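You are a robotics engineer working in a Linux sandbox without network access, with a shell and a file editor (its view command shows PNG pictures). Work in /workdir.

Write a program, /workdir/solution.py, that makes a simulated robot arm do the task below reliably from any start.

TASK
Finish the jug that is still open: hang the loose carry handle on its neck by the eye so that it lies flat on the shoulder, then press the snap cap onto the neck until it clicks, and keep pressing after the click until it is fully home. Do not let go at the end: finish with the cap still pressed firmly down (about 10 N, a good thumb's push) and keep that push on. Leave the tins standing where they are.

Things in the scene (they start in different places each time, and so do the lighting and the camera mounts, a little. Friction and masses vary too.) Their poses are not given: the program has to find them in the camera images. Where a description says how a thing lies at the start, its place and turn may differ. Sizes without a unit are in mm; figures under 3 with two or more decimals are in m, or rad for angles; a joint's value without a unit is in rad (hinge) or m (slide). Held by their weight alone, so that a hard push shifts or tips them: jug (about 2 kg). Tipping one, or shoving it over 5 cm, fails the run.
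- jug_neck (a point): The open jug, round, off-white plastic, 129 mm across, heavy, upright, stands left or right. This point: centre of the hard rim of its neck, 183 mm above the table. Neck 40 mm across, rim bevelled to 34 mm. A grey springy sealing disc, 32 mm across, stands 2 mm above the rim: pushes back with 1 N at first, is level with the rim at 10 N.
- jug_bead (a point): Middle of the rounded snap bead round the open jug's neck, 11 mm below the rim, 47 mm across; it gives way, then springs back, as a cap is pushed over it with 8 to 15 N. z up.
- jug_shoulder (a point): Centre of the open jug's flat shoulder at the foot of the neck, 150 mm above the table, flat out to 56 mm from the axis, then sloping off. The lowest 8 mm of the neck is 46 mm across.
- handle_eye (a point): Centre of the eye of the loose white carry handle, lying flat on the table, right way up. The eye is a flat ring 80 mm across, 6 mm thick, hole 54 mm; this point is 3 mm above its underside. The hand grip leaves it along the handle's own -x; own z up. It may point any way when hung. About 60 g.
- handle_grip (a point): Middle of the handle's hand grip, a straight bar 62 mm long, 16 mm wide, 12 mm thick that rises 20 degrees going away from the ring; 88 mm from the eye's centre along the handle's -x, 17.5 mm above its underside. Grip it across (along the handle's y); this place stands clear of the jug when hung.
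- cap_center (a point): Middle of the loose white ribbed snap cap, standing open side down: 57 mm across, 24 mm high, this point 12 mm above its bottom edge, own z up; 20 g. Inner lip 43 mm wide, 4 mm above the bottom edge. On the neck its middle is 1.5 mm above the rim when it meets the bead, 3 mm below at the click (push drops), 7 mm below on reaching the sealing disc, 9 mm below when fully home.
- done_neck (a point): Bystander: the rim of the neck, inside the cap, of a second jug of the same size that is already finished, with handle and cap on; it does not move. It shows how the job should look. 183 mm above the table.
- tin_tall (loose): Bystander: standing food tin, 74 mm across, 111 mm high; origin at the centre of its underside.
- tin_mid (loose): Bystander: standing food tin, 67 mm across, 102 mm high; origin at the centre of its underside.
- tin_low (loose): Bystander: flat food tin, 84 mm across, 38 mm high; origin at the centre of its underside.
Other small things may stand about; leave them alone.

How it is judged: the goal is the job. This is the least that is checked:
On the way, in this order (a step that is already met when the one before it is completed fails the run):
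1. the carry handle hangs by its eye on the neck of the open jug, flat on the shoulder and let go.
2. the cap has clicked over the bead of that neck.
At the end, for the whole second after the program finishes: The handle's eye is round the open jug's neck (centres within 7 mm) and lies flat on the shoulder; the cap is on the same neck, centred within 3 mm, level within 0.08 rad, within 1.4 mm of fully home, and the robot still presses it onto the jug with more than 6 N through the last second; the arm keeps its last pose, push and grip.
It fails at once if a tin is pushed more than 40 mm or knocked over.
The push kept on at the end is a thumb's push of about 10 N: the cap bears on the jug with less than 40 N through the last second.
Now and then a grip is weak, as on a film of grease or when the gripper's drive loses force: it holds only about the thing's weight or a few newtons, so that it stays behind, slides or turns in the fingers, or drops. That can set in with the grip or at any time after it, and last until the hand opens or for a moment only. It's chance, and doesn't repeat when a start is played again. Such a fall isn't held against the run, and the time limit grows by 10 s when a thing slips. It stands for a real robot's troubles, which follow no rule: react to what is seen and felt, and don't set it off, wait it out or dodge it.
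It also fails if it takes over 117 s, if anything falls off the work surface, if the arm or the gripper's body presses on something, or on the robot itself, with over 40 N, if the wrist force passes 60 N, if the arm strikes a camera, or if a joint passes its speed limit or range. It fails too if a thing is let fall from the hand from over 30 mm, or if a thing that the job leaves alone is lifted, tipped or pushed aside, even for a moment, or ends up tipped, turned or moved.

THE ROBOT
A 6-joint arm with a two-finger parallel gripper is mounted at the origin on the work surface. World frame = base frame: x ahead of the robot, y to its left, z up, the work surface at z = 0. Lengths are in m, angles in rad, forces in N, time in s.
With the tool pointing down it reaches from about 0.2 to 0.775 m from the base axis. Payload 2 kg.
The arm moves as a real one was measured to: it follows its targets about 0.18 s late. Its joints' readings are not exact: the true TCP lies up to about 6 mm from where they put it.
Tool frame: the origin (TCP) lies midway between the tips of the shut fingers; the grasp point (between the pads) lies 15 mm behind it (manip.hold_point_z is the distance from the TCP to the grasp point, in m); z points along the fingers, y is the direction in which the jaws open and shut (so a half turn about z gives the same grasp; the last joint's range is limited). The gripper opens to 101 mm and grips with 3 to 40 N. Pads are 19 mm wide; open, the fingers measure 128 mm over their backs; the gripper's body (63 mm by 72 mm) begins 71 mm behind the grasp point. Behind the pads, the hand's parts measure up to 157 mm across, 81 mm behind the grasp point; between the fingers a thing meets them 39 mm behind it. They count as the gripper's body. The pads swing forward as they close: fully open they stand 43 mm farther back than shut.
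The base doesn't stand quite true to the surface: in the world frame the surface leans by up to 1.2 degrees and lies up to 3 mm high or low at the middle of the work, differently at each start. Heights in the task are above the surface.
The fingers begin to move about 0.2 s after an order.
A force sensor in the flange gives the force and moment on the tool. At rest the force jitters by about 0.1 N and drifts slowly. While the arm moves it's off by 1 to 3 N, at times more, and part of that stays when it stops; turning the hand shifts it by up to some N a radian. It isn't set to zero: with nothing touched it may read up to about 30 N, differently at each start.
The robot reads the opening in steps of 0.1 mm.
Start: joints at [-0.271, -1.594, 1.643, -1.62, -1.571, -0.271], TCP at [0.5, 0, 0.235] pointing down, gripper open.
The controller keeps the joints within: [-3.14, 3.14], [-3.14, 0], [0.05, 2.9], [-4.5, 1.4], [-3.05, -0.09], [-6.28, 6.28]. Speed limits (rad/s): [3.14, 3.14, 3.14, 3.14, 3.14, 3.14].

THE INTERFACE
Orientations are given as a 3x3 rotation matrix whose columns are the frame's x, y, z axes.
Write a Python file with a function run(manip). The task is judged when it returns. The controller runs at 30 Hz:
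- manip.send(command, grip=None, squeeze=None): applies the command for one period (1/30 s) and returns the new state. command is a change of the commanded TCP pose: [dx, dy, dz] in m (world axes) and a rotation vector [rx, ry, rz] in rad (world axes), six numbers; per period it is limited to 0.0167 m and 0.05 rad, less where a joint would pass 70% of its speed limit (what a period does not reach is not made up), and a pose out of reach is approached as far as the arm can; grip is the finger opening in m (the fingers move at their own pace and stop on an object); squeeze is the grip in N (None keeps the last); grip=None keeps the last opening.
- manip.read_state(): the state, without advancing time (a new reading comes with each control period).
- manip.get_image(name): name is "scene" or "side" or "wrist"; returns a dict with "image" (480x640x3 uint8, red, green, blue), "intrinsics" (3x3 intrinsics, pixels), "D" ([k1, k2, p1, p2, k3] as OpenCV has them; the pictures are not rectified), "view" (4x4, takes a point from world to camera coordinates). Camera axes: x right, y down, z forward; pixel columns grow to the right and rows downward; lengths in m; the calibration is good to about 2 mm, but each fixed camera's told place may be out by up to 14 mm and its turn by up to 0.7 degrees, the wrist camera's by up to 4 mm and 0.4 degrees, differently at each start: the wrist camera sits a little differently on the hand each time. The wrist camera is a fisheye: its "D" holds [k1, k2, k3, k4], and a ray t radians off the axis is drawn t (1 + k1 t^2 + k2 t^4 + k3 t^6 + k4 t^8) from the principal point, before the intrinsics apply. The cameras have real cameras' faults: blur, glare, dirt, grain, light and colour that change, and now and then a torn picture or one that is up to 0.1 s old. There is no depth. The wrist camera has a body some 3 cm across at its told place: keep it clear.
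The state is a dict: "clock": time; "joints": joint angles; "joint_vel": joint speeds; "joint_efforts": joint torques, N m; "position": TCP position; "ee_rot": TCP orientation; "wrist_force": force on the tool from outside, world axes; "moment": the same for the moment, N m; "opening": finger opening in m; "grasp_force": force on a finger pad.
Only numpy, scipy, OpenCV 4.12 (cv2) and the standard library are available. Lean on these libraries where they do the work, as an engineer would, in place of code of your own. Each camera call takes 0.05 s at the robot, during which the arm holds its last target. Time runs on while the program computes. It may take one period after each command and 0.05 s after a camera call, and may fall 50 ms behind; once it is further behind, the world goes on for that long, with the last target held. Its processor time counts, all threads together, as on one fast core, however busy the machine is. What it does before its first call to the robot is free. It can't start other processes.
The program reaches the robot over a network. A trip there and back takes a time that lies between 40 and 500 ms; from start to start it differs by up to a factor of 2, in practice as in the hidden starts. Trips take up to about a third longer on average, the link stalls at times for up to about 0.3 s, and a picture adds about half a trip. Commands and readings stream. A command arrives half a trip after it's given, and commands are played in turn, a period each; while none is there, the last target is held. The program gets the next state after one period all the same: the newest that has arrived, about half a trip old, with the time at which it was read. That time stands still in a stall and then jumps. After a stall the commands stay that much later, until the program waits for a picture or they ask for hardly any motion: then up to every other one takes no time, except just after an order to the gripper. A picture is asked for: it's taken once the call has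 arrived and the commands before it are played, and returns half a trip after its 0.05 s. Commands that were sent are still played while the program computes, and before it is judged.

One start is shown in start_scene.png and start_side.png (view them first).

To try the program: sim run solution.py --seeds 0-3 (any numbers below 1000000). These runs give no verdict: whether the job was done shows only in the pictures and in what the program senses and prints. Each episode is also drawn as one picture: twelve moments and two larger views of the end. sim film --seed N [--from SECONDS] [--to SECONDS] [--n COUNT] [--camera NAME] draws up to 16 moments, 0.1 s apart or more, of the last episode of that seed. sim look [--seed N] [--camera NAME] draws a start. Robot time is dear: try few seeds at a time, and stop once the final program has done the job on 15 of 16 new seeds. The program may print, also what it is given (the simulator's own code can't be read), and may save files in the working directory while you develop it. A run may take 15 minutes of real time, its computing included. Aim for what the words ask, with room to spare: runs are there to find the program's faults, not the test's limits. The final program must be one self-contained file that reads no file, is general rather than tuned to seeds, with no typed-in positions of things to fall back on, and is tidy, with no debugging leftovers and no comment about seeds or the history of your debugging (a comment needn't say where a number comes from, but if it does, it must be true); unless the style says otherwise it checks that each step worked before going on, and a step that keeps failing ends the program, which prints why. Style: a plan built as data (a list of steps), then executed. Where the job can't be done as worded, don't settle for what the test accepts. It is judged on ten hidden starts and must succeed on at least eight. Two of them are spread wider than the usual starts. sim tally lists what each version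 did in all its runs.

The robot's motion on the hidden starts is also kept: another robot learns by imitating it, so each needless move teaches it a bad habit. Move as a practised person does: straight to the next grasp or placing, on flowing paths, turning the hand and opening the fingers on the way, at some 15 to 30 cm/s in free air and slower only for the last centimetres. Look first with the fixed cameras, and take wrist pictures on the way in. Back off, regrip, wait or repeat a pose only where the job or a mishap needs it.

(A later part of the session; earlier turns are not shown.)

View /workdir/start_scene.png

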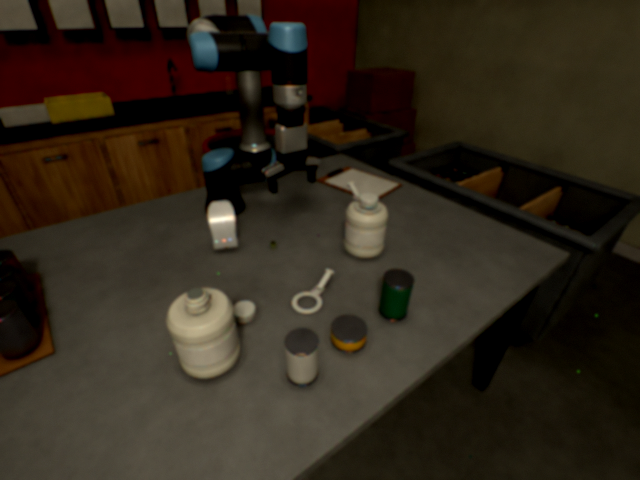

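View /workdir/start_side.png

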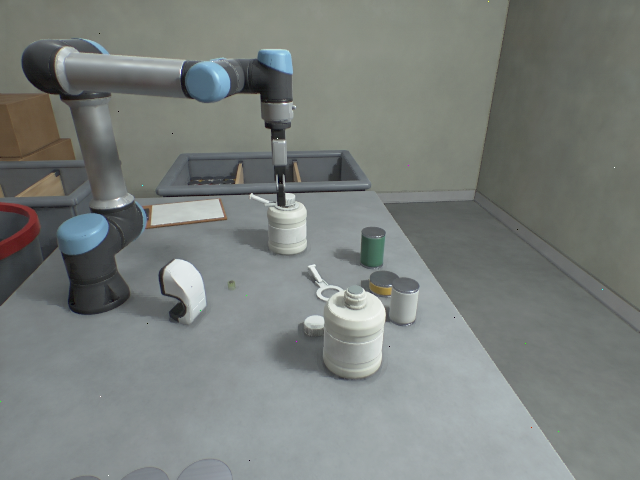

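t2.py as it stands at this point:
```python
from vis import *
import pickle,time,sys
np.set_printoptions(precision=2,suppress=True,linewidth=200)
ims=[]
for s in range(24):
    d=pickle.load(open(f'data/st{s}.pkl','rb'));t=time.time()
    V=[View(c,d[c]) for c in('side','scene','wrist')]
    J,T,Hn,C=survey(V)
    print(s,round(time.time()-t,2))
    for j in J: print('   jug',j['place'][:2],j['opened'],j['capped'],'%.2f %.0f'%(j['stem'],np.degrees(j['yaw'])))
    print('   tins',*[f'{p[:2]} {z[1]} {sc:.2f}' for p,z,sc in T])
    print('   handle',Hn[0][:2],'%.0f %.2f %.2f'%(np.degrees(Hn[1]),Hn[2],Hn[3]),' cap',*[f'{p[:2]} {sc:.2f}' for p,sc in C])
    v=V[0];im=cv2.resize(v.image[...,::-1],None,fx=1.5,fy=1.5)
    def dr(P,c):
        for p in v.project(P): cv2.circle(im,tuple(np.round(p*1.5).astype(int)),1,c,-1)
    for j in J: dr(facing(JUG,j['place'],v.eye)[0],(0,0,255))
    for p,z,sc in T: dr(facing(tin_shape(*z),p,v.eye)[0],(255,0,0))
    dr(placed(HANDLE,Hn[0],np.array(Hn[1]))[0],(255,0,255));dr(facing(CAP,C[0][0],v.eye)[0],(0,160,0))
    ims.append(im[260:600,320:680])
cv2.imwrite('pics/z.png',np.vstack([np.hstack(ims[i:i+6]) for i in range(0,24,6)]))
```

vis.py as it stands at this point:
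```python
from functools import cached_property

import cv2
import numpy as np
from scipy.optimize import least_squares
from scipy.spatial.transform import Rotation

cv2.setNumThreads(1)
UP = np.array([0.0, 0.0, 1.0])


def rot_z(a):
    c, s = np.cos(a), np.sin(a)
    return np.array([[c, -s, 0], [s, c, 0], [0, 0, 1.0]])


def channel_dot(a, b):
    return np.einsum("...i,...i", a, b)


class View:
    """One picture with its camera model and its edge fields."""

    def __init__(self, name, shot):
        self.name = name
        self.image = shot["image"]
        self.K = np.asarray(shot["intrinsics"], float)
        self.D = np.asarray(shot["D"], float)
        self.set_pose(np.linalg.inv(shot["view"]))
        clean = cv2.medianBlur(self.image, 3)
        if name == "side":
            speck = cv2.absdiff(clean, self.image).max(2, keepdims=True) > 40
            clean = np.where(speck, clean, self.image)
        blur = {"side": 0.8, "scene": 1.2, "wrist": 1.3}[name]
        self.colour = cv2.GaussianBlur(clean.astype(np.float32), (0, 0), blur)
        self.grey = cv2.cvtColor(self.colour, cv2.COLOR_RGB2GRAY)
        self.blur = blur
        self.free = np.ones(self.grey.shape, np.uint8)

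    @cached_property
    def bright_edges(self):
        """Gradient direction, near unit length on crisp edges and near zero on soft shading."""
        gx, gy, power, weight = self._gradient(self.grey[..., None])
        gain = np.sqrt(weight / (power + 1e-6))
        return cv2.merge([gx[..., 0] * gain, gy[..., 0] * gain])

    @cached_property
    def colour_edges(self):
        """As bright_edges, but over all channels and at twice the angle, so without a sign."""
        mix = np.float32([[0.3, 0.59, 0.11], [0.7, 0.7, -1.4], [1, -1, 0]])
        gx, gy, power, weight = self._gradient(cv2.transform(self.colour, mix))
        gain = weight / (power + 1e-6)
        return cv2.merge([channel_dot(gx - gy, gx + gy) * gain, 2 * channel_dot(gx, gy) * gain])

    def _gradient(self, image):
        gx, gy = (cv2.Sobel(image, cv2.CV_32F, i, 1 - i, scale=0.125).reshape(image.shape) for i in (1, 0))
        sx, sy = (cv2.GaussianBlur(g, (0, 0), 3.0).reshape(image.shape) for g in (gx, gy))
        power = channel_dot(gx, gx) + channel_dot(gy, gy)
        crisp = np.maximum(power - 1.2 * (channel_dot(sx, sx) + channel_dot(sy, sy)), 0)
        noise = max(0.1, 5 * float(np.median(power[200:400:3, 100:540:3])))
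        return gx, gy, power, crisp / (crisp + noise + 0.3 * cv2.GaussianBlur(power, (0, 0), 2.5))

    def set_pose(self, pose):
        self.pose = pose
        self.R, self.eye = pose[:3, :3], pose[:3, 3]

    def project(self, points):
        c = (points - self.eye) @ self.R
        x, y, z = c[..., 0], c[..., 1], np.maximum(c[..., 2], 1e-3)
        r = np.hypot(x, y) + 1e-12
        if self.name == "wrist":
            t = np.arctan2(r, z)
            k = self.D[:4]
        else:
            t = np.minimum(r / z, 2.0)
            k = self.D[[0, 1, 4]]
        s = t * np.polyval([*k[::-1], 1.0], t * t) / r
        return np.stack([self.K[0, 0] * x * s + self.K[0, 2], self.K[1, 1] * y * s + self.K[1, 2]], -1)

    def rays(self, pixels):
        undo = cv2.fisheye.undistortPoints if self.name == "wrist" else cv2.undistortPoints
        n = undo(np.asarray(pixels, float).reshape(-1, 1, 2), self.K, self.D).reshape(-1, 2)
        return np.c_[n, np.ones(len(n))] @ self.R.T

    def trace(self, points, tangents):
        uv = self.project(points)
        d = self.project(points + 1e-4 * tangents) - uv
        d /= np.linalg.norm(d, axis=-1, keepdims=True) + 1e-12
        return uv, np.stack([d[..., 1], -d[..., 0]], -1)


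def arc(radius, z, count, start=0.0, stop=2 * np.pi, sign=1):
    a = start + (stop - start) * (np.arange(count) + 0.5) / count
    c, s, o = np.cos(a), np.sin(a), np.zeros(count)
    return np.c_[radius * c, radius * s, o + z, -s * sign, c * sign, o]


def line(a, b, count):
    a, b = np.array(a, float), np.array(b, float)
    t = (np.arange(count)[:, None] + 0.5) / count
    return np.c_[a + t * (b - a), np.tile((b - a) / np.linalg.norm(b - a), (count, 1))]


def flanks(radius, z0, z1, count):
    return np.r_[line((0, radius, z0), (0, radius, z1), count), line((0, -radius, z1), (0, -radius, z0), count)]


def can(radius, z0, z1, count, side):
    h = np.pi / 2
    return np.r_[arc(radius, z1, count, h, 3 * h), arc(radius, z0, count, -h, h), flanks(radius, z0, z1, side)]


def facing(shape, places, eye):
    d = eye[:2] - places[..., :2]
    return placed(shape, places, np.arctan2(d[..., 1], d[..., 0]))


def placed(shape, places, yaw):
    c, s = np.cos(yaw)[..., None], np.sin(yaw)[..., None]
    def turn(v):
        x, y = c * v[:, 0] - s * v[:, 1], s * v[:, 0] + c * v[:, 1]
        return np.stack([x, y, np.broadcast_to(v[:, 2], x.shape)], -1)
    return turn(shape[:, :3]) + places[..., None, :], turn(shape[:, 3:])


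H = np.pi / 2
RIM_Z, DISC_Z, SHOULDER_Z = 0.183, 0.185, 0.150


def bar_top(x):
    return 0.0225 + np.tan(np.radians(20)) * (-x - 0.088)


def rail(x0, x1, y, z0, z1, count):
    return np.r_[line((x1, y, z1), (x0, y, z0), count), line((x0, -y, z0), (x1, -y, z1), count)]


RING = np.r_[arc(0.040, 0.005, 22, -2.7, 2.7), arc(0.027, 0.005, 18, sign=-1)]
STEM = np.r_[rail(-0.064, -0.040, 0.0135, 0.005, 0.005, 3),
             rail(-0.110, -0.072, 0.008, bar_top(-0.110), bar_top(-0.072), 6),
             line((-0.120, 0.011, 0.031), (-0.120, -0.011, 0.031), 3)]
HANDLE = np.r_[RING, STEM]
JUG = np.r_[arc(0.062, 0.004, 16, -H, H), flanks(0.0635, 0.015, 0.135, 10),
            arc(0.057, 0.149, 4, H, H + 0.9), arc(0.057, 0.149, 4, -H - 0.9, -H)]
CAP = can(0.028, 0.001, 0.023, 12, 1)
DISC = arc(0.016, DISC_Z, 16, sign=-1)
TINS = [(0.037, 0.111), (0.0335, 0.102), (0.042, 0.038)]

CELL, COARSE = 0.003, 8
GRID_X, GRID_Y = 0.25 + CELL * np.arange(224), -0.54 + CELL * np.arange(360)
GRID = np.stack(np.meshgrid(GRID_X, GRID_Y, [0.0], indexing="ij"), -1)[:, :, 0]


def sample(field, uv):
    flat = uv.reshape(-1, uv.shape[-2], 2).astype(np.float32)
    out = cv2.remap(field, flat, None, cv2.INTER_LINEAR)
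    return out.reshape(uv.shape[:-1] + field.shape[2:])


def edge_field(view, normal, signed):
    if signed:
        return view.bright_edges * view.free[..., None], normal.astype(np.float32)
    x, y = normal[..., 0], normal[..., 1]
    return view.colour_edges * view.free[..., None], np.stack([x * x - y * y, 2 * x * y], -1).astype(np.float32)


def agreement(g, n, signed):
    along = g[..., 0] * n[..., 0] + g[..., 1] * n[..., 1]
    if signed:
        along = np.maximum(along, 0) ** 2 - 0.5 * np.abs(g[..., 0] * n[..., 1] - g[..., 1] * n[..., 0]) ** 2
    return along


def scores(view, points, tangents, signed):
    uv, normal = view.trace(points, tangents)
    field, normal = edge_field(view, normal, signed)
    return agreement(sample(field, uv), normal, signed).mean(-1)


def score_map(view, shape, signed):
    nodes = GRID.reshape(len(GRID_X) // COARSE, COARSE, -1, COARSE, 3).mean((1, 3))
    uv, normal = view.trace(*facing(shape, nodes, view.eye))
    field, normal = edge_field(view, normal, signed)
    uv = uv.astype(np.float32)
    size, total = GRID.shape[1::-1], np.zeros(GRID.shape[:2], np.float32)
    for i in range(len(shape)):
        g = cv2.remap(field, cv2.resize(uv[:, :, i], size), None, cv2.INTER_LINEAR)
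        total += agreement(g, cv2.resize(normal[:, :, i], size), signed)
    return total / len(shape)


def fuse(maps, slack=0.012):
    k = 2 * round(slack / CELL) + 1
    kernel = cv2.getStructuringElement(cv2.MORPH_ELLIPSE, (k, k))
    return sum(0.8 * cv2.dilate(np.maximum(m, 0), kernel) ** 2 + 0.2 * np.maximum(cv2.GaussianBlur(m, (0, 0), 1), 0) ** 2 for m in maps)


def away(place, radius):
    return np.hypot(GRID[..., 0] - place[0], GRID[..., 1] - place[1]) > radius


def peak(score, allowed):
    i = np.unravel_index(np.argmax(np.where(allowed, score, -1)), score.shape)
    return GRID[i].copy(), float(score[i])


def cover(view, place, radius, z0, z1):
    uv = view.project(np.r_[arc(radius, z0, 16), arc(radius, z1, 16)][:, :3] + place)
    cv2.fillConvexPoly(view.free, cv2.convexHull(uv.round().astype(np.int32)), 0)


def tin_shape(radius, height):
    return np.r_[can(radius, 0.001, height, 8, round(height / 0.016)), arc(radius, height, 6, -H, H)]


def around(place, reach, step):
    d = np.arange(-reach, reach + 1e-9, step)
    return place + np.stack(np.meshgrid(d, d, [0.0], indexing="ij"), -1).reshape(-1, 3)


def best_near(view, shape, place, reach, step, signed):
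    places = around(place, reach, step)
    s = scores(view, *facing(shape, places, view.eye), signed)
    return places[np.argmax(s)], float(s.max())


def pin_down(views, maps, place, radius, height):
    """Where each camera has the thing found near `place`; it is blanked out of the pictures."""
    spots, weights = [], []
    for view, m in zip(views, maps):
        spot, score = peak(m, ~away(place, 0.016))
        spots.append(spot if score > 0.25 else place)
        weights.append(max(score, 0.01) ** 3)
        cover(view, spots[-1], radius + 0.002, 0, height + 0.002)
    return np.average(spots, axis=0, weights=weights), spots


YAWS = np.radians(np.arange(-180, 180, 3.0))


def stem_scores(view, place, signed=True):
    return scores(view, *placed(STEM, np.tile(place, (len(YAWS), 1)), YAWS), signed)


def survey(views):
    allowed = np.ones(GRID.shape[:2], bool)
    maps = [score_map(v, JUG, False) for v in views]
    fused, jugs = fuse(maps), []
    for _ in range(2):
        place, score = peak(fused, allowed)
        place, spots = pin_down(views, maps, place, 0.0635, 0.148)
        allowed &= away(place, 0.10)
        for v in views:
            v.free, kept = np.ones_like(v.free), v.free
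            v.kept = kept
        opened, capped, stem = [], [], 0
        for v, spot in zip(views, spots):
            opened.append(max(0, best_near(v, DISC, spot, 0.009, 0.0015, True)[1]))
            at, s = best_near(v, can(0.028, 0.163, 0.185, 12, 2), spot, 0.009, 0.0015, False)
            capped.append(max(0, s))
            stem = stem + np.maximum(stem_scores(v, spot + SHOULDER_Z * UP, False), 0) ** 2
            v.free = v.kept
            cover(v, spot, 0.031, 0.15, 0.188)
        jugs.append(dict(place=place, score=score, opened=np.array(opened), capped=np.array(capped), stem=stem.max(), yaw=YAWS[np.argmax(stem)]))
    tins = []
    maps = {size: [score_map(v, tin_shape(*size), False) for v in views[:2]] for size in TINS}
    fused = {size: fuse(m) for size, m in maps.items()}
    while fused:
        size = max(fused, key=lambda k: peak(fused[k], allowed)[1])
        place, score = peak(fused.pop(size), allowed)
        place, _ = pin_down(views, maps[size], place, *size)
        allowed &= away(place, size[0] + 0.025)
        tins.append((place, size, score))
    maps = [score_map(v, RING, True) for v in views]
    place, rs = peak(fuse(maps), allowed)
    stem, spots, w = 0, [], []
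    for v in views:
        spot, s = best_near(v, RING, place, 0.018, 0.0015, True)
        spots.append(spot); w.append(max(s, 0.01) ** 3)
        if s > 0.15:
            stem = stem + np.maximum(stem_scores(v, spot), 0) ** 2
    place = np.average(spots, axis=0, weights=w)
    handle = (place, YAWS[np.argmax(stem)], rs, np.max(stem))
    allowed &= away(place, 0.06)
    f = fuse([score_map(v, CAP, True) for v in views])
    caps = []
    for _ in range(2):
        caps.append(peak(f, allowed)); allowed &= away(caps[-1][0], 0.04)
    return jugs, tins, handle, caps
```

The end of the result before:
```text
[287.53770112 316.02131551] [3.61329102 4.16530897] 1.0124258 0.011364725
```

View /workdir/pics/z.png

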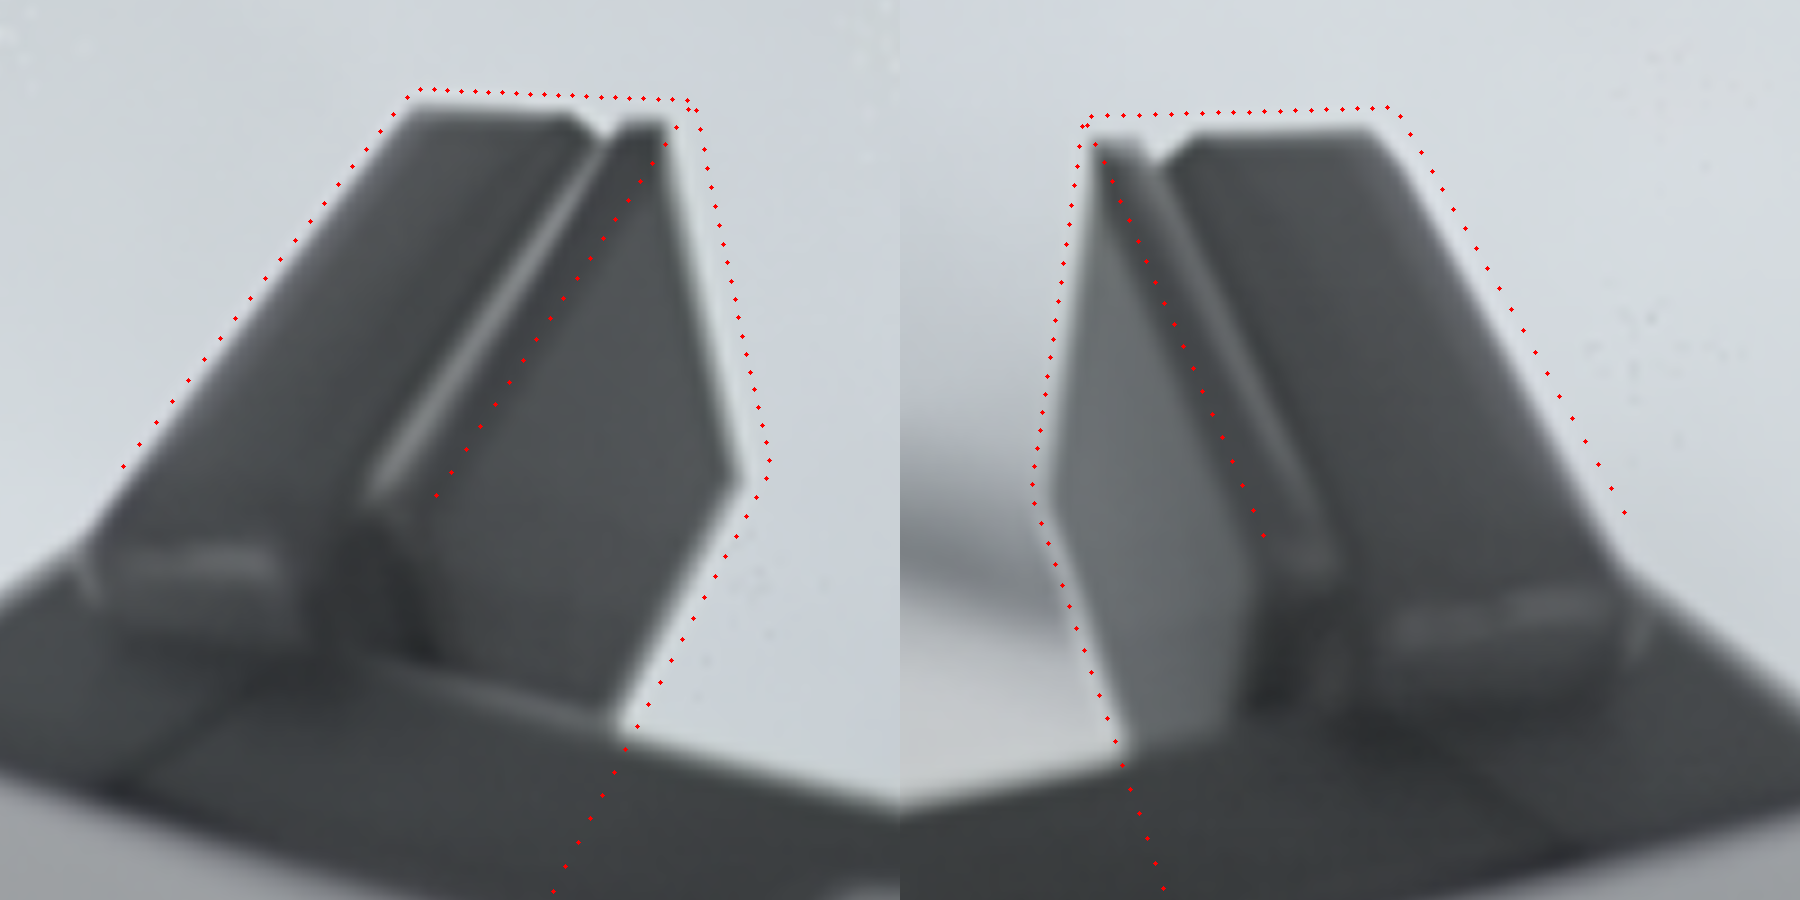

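```bash
cd /workdir; cat >> vis.py <<'E'


Fit = namedtuple("Fit", "place turn support bloom")


def fit_outline(view, shape, place, turn, spread, reaches=(6, 3, 2), bloom=(1.0, 0.7)):
    """Fit the pose of an outline to sub-pixel edges that are brighter on its inside."""
    def posed(x):
        r = Rotation.from_rotvec(x[3:6]).as_matrix() @ turn
        return shape[:, :3] @ r.T + place + x[:3], shape[:, 3:] @ r.T

    scale = np.r_[spread, bloom[1]]
    x = np.zeros(7)
    for reach in reaches:
        uv, normal = view.trace(*posed(x))
        steps = np.arange(-reach - 1, reach + 1.01, 0.5) - bloom[0] - x[6]
        rungs = uv[:, None] + steps[:, None] * normal[:, None]
        profile = sample(view.grey, rungs)
        slope = profile[:, 2:] - profile[:, :-2]
        best = 1 + np.argmax(slope[:, 1:-1], 1)
        a, b, c = (slope[np.arange(len(uv)), best + i] for i in (-1, 0, 1))
        inside = (sample(view.free, rungs) > 0).all(1) & (np.abs(uv - (319.5, 239.5)) < np.array([317, 237]) - reach).all(1)
        found = inside & (b > 0.6) & (b >= a) & (b >= c)
        if found.sum() < 8:
            return Fit(place, turn, 0.0, 0.0)
        offset = steps[best + 1] + 0.25 * (a - c) / np.minimum(a - 2 * b + c, -1e-6)
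        weight = np.sqrt(np.minimum(b[found] / np.median(b[found]), 1))
        jac = np.stack([channel_dot(view.project(posed(x + 1e-5 * e)[0]) - uv, normal) / 1e-5 for e in np.eye(7)[:6]], 1)
        jac = np.c_[jac, -np.ones(len(uv))][found]
        goal = offset[found] + bloom[0] + x[6] + jac @ x
        soft = 0.2 * reach
        w = weight
        for _ in range(6):
            rows = np.r_[jac * scale * w[:, None] / 0.7, np.eye(7)]
            x = scale * np.linalg.lstsq(rows, np.r_[goal * w / 0.7, np.zeros(7)], rcond=None)[0]
            error = jac @ x - goal
            w = weight / (1 + (error / soft / 2) ** 2)
    support = np.sum(np.abs(error) < 0.8) / len(shape)
    return Fit(place + x[:3], Rotation.from_rotvec(x[3:6]).as_matrix() @ turn, support, bloom[0] + x[6])


def finger_outline(opening, setback):
    y0, y1, z = opening / 2, opening / 2 + 0.0136, -setback
    edges = np.r_[line((0.0095, y1, z - 0.026), (0.0095, y1, z - 0.002), 14), line((0.0095, y1 - 0.001, z), (0.0095, y0 + 0.006, z), 14),
                  line((0.008, y0, z), (-0.008, y0, z), 14), line((-0.0095, y0, z - 0.002), (-0.0095, y0, z - 0.018), 8)]
    return np.r_[edges * (1, 1, 1, -1, -1, -1), edges * (1, -1, 1, 1, -1, 1)]


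def calibrate_wrist(view, state):
    """The wrist camera's true pose in its told frame, from where it sees the open fingers."""
    tool = state["ee_rot"]
    shape = finger_outline(state["opening"], 0.043)
    shape[:, :3] += (state["position"] - view.eye) @ tool
    d = np.arange(-0.006, 0.0061, 0.0006)
    shifts = np.stack(np.meshgrid(d, d, d[::2], indexing="ij"), -1).reshape(-1, 3) @ view.R.T
    points = shape[::2, :3] @ tool.T + view.eye + shifts[:, None]
    shift = shifts[np.argmax(scores(view, points, shape[::2, 3:] @ tool.T, True))]
    fit = fit_outline(view, shape, view.eye + shift, tool, [0.003] * 3 + [0.003] * 3, (4, 2, 2), (-1.0, 1.0))
    seen = np.eye(4)
    seen[:3, :3] = view.R.T @ fit.turn @ tool.T @ view.R
    seen[:3, 3] = (fit.place - view.eye) @ view.R
    return np.linalg.inv(seen), fit
E
sed -i 's/^from functools/from collections import namedtuple\nfrom functools/' vis.py
cat > t4.py <<'E'
from vis import *
import pickle,time
np.set_printoptions(precision=2,suppress=True,linewidth=200)
A=[]
for s in range(24):
    d=pickle.load(open(f'data/st{s}.pkl','rb'));v=View('wrist',d['wrist']);t=time.time()
    C,f=calibrate_wrist(v,d['state']);A.append(C[:3,3]*1e3)
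    print(s,C[:3,3]*1e3,np.degrees(Rotation.from_matrix(C[:3,:3]).as_rotvec()),'%.2f %.2f %.2f'%(f.support,f.bloom,time.time()-t))
print(np.mean(A,0),np.std(A,0))
E
python3 t4.py
```

```text
0 [-0.25 -2.25  1.32] [0.01 0.03 0.2 ] 0.62 0.56 0.06
1 [ 2.84 -0.87  0.16] [-0.04  0.01  0.06] 0.83 2.60 0.05
2 [-0.44 -2.17 -1.46] [-0.09 -0.02 -0.19] 0.93 2.14 0.06
3 [-0.03  0.27  3.79] [-0.    0.02  0.04] 0.66 0.78 0.05
4 [ 0.21  2.29 -2.75] [-0.06  0.05  0.25] 0.99 2.60 0.05
5 [-0.86  3.93 -1.12] [-0.07  0.01 -0.17] 0.92 2.55 0.05
6 [-0.01 -0.86  3.88] [-0.01  0.01  0.12] 0.62 -0.21 0.05
7 [ 1.4  -0.07  0.79] [-0.08  0.02  0.17] 0.99 1.94 0.05
8 [ 1.55 -0.42  0.39] [-0.04 -0.   -0.19] 0.98 2.27 0.05
9 [-1.48  0.5   0.82] [-0.06  0.   -0.03] 0.92 2.38 0.05
10 [ 2.7  -0.99 -2.59] [-0.06  0.05  0.15] 0.89 2.37 0.05
11 [-1.   -2.22 -2.39] [-0.07 -0.02 -0.13] 0.93 2.10 0.05
12 [0.52 1.05 5.15] [-0.01  0.01  0.  ] 0.69 0.34 0.07
13 [-1.97 -0.12  1.47] [-0.09  0.   -0.16] 0.95 2.13 0.05
14 [-0.54 -1.28 -0.01] [-0.09 -0.    0.02] 0.96 2.29 0.05
15 [3.78 0.36 5.28] [-0.01  0.05 -0.01] 0.68 0.23 0.06
16 [ 0.98 -2.13  1.3 ] [-0.08 -0.03 -0.1 ] 1.00 2.13 0.06
17 [0.81 2.33 2.87] [-0.07 -0.02 -0.26] 0.92 2.49 0.06
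18 [-0.38 -2.34  2.05] [-0.08 -0.01 -0.14] 0.74 2.19 0.06
19 [ 2.4  -0.6  -0.26] [-0.1  -0.02 -0.15] 0.96 2.03 0.06
20 [ 3.62 -1.51 -6.12] [-0.04  0.04 -0.04] 0.55 0.75 0.05
21 [-0.04  1.39  1.08] [-0.09  0.03 -0.03] 0.95 2.03 0.06
22 [-0.4  -0.62 -1.72] [-0.09  0.04  0.15] 0.97 1.99 0.06
23 [-0.12 -1.42  2.71] [-0.09 -0.05 -0.19] 0.95 2.21 0.05
[ 0.55 -0.32  0.61] [1.53 1.6  2.64]
```

```bash
cd /workdir; python3 - <<'E'
s=open('vis.py').read()
s=s.replace("def scores(view, points, tangents, signed):\n    uv, normal = view.trace(points, tangents)\n","def scores(view, points, tangents, signed, bloom=0.0):\n    uv, normal = view.trace(points, tangents)\n    uv -= bloom * normal\n")
s=s.replace("@ tool.T, True))]","@ tool.T, True, 2.2))]").replace("(-1.0, 1.0)","(2.2, 0.4)")
open('vis.py','w').write(s)
E
python3 t4.py
cat > ex1_body.py <<'E'

import pickle
from scipy.interpolate import BSpline
DT = 1 / 30
DOWN = np.diag([1.0, -1, -1])
LOG=[];SHOTS=[]
class Arm:
    def __init__(s, manip):
        s.m = manip; s.state = manip.read_state(); s.pos = s.state["position"].copy(); s.yaw = 0.0; s.mount=np.eye(4); s.tag=''
    def step(s, pos=None, yaw=None, grip=None, squeeze=None):
        pos = s.pos if pos is None else pos; yaw = s.yaw if yaw is None else yaw
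        s.state = s.m.send(np.r_[pos - s.pos, 0, 0, yaw - s.yaw], grip, squeeze); s.pos, s.yaw = np.array(pos), yaw
        LOG.append(dict(s.state, cmd=s.pos.copy(), yaw=yaw, tag=s.tag))
    def wait(s, t):
        for _ in range(round(t / DT)): s.step()
    def move(s, p, yaw=None, speed=.2):
        yaw = s.yaw if yaw is None else yaw; p0, y0 = s.pos, s.yaw
        n = int(max(np.linalg.norm(p - p0) / speed*1.2, abs(yaw - y0) / .9, .5) / DT)
        for t in (np.arange(n) + 1) / n:
            u = t*t*(3-2*t); s.step(p0 + u * (p - p0), y0 + u * (yaw - y0))
    def look(s, name='wrist'):
        sh = s.m.get_image(name); SHOTS.append(dict(sh, name=name, tag=s.tag, state=s.m.read_state(), cmd=s.pos.copy(), yaw=s.yaw)); v = View(name, sh)
        if name == 'wrist': v.set_pose(v.pose @ s.mount)
        return v
    def force(s):
        F=[]
        for _ in range(6): s.step(); F.append(s.state['wrist_force'])
        return np.mean(F,0)
def wrap(a): return (a+np.pi)%(2*np.pi)-np.pi
def run(manip):
    np.set_printoptions(precision=4,suppress=True)
    a=Arm(manip); key=int(abs(a.state['wrist_force'][0])*1e4)
    try: go(a)
    finally: pickle.dump((LOG,SHOTS),open(f'data/ex_{key}.pkl','wb')); print('log',key)
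def go(a):
    V=[a.look(n) for n in('side','scene','wrist')]
    a.mount,f=calibrate_wrist(V[2],a.state); V[2].set_pose(V[2].pose@a.mount)
    J,T,Hn,C=survey(V); print('t',a.m.read_state()['clock'])
    jug=max(J,key=lambda j:(j['opened']**2).sum()-(j['capped']**2).sum()-j['stem'])['place']
    eye,yaw=Hn[0],Hn[1]
    def handle(v,eye,yaw):
        p,_=best_near(v,RING,eye,.015,.0015,True); yaw=YAWS[np.argmax(stem_scores(v,p))]
        f=fit_outline(v,HANDLE,p,rot_z(yaw),[.005,.005,.01,.01,.01,.05]);print('handle',f.place,Rotation.from_matrix(f.turn).as_euler('xyz'),f.support,f.bloom)
        return f.place,np.arctan2(f.turn[1,0],f.turn[0,0])
    handle(V[2],eye,yaw)
    a.tag='hover';a.step(grip=.045);a.move(eye-.088*rot_z(yaw)[:,0]+.2*UP,yaw);a.move(a.pos-.1*UP);a.look();a.wait(.3)
    eye,y=handle(a.look(),eye,yaw);yaw+=wrap(y-yaw)
    a.tag='down';a.move(eye-.088*rot_z(yaw)[:,0]+.007*UP,yaw);a.wait(.3);handle(a.look(),eye,yaw)
    a.tag='close';a.step(grip=0,squeeze=40);a.wait(1.2);eye,_=handle(a.look(),eye,yaw)
    off=eye-a.pos
    a.tag='lift';a.move(a.pos+.06*UP);a.wait(.3);handle(a.look(),a.pos+off,yaw);a.move(a.pos+.16*UP)
    a.tag='carry';ny=yaw+np.clip(wrap(np.arctan2(jug[1],jug[0])-yaw),-1.2,1.2);off=rot_z(ny-yaw)@off
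    a.move(jug+.215*UP-off,ny);a.wait(.4)
    def neck(v,jug):
        p,s=best_near(v,DISC,jug,.024,.001,True)
        f=fit_outline(v,arc(.016,0,60,sign=-1),p+DISC_Z*UP,np.eye(3),[.005,.005,.01,.01,.01,.001]);print('neck',s,f.place,f.support,f.bloom);return f.place-DISC_Z*UP
    v=a.look();print(jug);jug=neck(v,jug);handle(v,a.pos+off,ny)
    a.tag='hang';a.move(jug+.195*UP-off);a.wait(.3);neck(a.look(),jug);F0=a.force()
    a.move(jug+.165*UP-off,speed=.05)
    for i in range(100):
        a.step(a.pos-.0003*UP)
        if a.state['wrist_force'][2]-F0[2]>3:break
    a.wait(.5);print('contact',a.pos+off-jug,a.force()-F0);neck(a.look(),jug)
    a.tag='release';a.step(grip=.04);a.wait(.8);a.look();a.move(a.pos+.08*UP);a.wait(.3);v=a.look();neck(v,jug);handle(v,jug+.15*UP,ny)
    a.look('side');a.look('scene')
    cap=C[0][0];a.tag='tocap';a.step(grip=.085)
    cy=ny+wrap(2*(np.pi/2*0-ny))/2
    a.move(cap+.24*UP,cy);a.move(cap+.08*UP);a.wait(.4)
    def capfit(v,cap):
        p,s=best_near(v,CAP,cap,.02,.001,True);d=v.eye-p
        f=fit_outline(v,can(.028,.001,.023,30,1),p,rot_z(np.arctan2(d[1],d[0])),[.005,.005,.01,.01,.01,.001]);print('cap',s,f.place,f.support,f.bloom);return f.place
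    print(cap);cap=capfit(a.look(),cap)
    a.tag='capdown';cap[2]=(eye[2]+jug[2])/2;a.move(cap-.002*UP);a.wait(.3);capfit(a.look(),cap)
    a.tag='capclose';a.step(grip=0);a.wait(1.2);cap=capfit(a.look(),cap);off=np.array([0,0,.002])
    a.tag='caplift';a.move(a.pos+.22*UP);a.look();a.move(jug+.215*UP-.045*rot_z(cy)[:,0]);a.wait(.4);jug=neck(a.look(),jug)
    a.move(jug+.19*UP-off);a.wait(.3);a.look();a.tag='press';F0=a.force()
    for i in range(400):
        F=a.state['wrist_force']-F0
        if F[2]>20 or np.linalg.norm(F)>30:break
        a.step(a.pos-(.00012 if a.pos[2]-jug[2]<.178 else .0004)*UP)
    a.tag='hold';a.wait(2);print(a.force()-F0,a.pos+off-jug);a.look();a.look('side')
E
cat vis.py ex1_body.py > ex1.py; sim run ex1.py --seeds 2
```

```text
0 [-1.11 -1.78  0.65] [-0.06  0.09  0.21] 0.96 2.67 0.08
1 [ 2.84 -0.83  0.13] [-0.03  0.01  0.05] 0.84 2.61 0.05
2 [-0.5  -2.03 -1.47] [-0.07 -0.01 -0.22] 0.89 2.33 0.07
3 [0.26 0.42 1.81] [-0.05 -0.02  0.06] 0.77 2.38 0.06
4 [ 0.17  2.34 -2.79] [-0.05  0.06  0.24] 0.99 2.63 0.06
5 [-0.93  4.03 -1.17] [-0.05  0.03 -0.18] 0.92 2.66 0.06
6 [-1.01 -0.14  2.91] [-0.08  0.04  0.11] 0.91 2.74 0.05
7 [1.39 0.07 0.73] [-0.05  0.03  0.17] 1.00 2.06 0.05
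8 [ 1.53 -0.38  0.33] [-0.03  0.   -0.19] 0.98 2.34 0.05
9 [-1.48  0.58  0.8 ] [-0.05  0.01 -0.03] 0.92 2.48 0.05
10 [ 2.69 -0.92 -2.62] [-0.05  0.05  0.15] 0.89 2.48 0.06
11 [-1.03 -2.14 -2.44] [-0.06 -0.02 -0.13] 0.95 2.22 0.06
12 [0.7  1.29 2.45] [-0.09  0.   -0.02] 0.85 2.58 0.07
13 [-1.96 -0.    1.45] [-0.08  0.01 -0.16] 0.92 2.29 0.05
14 [-0.56 -1.24 -0.06] [-0.07  0.    0.02] 0.94 2.34 0.05
15 [4.   0.44 1.95] [-0.05 -0.04 -0.04] 0.78 2.17 0.06
16 [ 0.95 -2.06  1.28] [-0.07 -0.02 -0.11] 0.98 2.20 0.05
17 [0.74 2.38 2.85] [-0.06 -0.   -0.27] 0.92 2.56 0.05
18 [-0.4  -2.24  2.1 ] [-0.06 -0.01 -0.13] 0.83 2.33 0.05
19 [ 2.32 -0.43 -0.36] [-0.08 -0.   -0.16] 0.96 2.24 0.05
20 [-0.02  0.39  1.39] [-0.06  0.08  0.12] 0.94 2.30 0.05
21 [-0.05  1.5   1.02] [-0.07  0.04 -0.03] 0.97 2.17 0.05
22 [-0.45 -0.54 -1.8 ] [-0.07  0.06  0.14] 0.98 2.08 0.07
23 [-0.06 -1.31  2.68] [-0.08 -0.06 -0.19] 0.93 2.35 0.07
[ 0.33 -0.11  0.49] [1.46 1.56 1.73]
seed 2: ran (37.68 s, 1.06 s of it while the program computed)
  peaks (forces smoothed over 0.04 s; joint_speed as a share of its limit): {'wrist_N': 26.04, 'joint_speed': 0.5}
  printed:
    t 1.8833
    handle [ 0.5548 -0.0656 -0.0004] [-0.0013 -0.0001  0.5404] 0.9344262295081968 0.3685417242675819
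    handle [ 0.5543 -0.0641  0.0005] [ 0.0001 -0.0026  0.541 ] 0.9016393442622951 0.5709180617924745
    handle [ 0.5543 -0.0637  0.001 ] [-0.0008 -0.0059  0.5417] 0.7049180327868853 0.9961490992750746
    handle [ 0.5545 -0.0636  0.0014] [-0.0018 -0.0027  0.5333] 0.6557377049180327 1.2251196705612553
    handle [ 0.5535 -0.0643  0.053 ] [-0.0061  0.0014  0.5291] 0.7540983606557377 0.34307101371928506
    [0.5455 0.3907 0.    ]
    neck 0.24605363607406616 [0.56   0.3859 0.1807] 0.3 1.153074968147623
    handle [0.5448 0.3899 0.2079] [-0.0015  0.0014  0.7125] 0.39344262295081966 -0.3545025369188832
    neck 0.23783928155899048 [0.5458 0.3898 0.1825] 0.26666666666666666 0.9564814142947952
    contact [0.     0.     0.1614] [-1.9727 -1.5741  3.511 ]
    neck 0.1663387566804886 [0.5509 0.3631 0.1823] 0.21666666666666667 0.9757280361761846
    neck 0.18807443976402283 [0.5448 0.3656 0.1913] 0.21666666666666667 0.6272348694123794
    handle [0.5504 0.3765 0.1479] [ 0.0002 -0.0002  0.4812] 0.18032786885245902 0.9989309402412072
    [0.631 0.057 0.   ]
    cap 0.439040869474411 [ 0.6249  0.046  -0.0056] 0.3870967741935484 0.756276265468326
    cap 0.2422504425048828 [0.6285 0.0462 0.0026] 0.46774193548387094 1.1655051732555202
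    cap 0.2085476666688919 [ 0.6278  0.0467 -0.    ] 0.3709677419354839 1.1211445865317076
    neck 0.20334860682487488 [0.5494 0.3654 0.192 ] 0.25 0.5719581033355245
    [-3.6652 -2.4609 26.2574] [0.     0.     0.1751]
    log 6199
seed 2 drawn, picture: /workdir/pics/film_25_2.png
1 run
```

```bash
cd /workdir; cat > shots.py <<'E'
import pickle,sys,cv2,numpy as np
LOG,S=pickle.load(open(sys.argv[1],'rb'))
idx=list(map(int,sys.argv[2:])) or range(3,len(S))
ims=[]
for i in idx:
    im=S[i]['image'][...,::-1].copy();cv2.putText(im,f"{i} {S[i]['tag']}",(5,20),0,.7,(0,0,255),2);ims.append(cv2.resize(im,(480,360),interpolation=cv2.INTER_AREA))
while len(ims)%4: ims.append(0*ims[0])
cv2.imwrite('pics/z.png',np.vstack([np.hstack(ims[i:i+4]) for i in range(0,len(ims),4)]))
E
python3 shots.py data/ex_6199.pkl; python3 -c "import matplotlib"
```

View /workdir/pics/z.png

```text
Traceback (most recent call last):
  File "<string>", line 1, in <module>
    import matplotlib
ModuleNotFoundError: No module named 'matplotlib'
```

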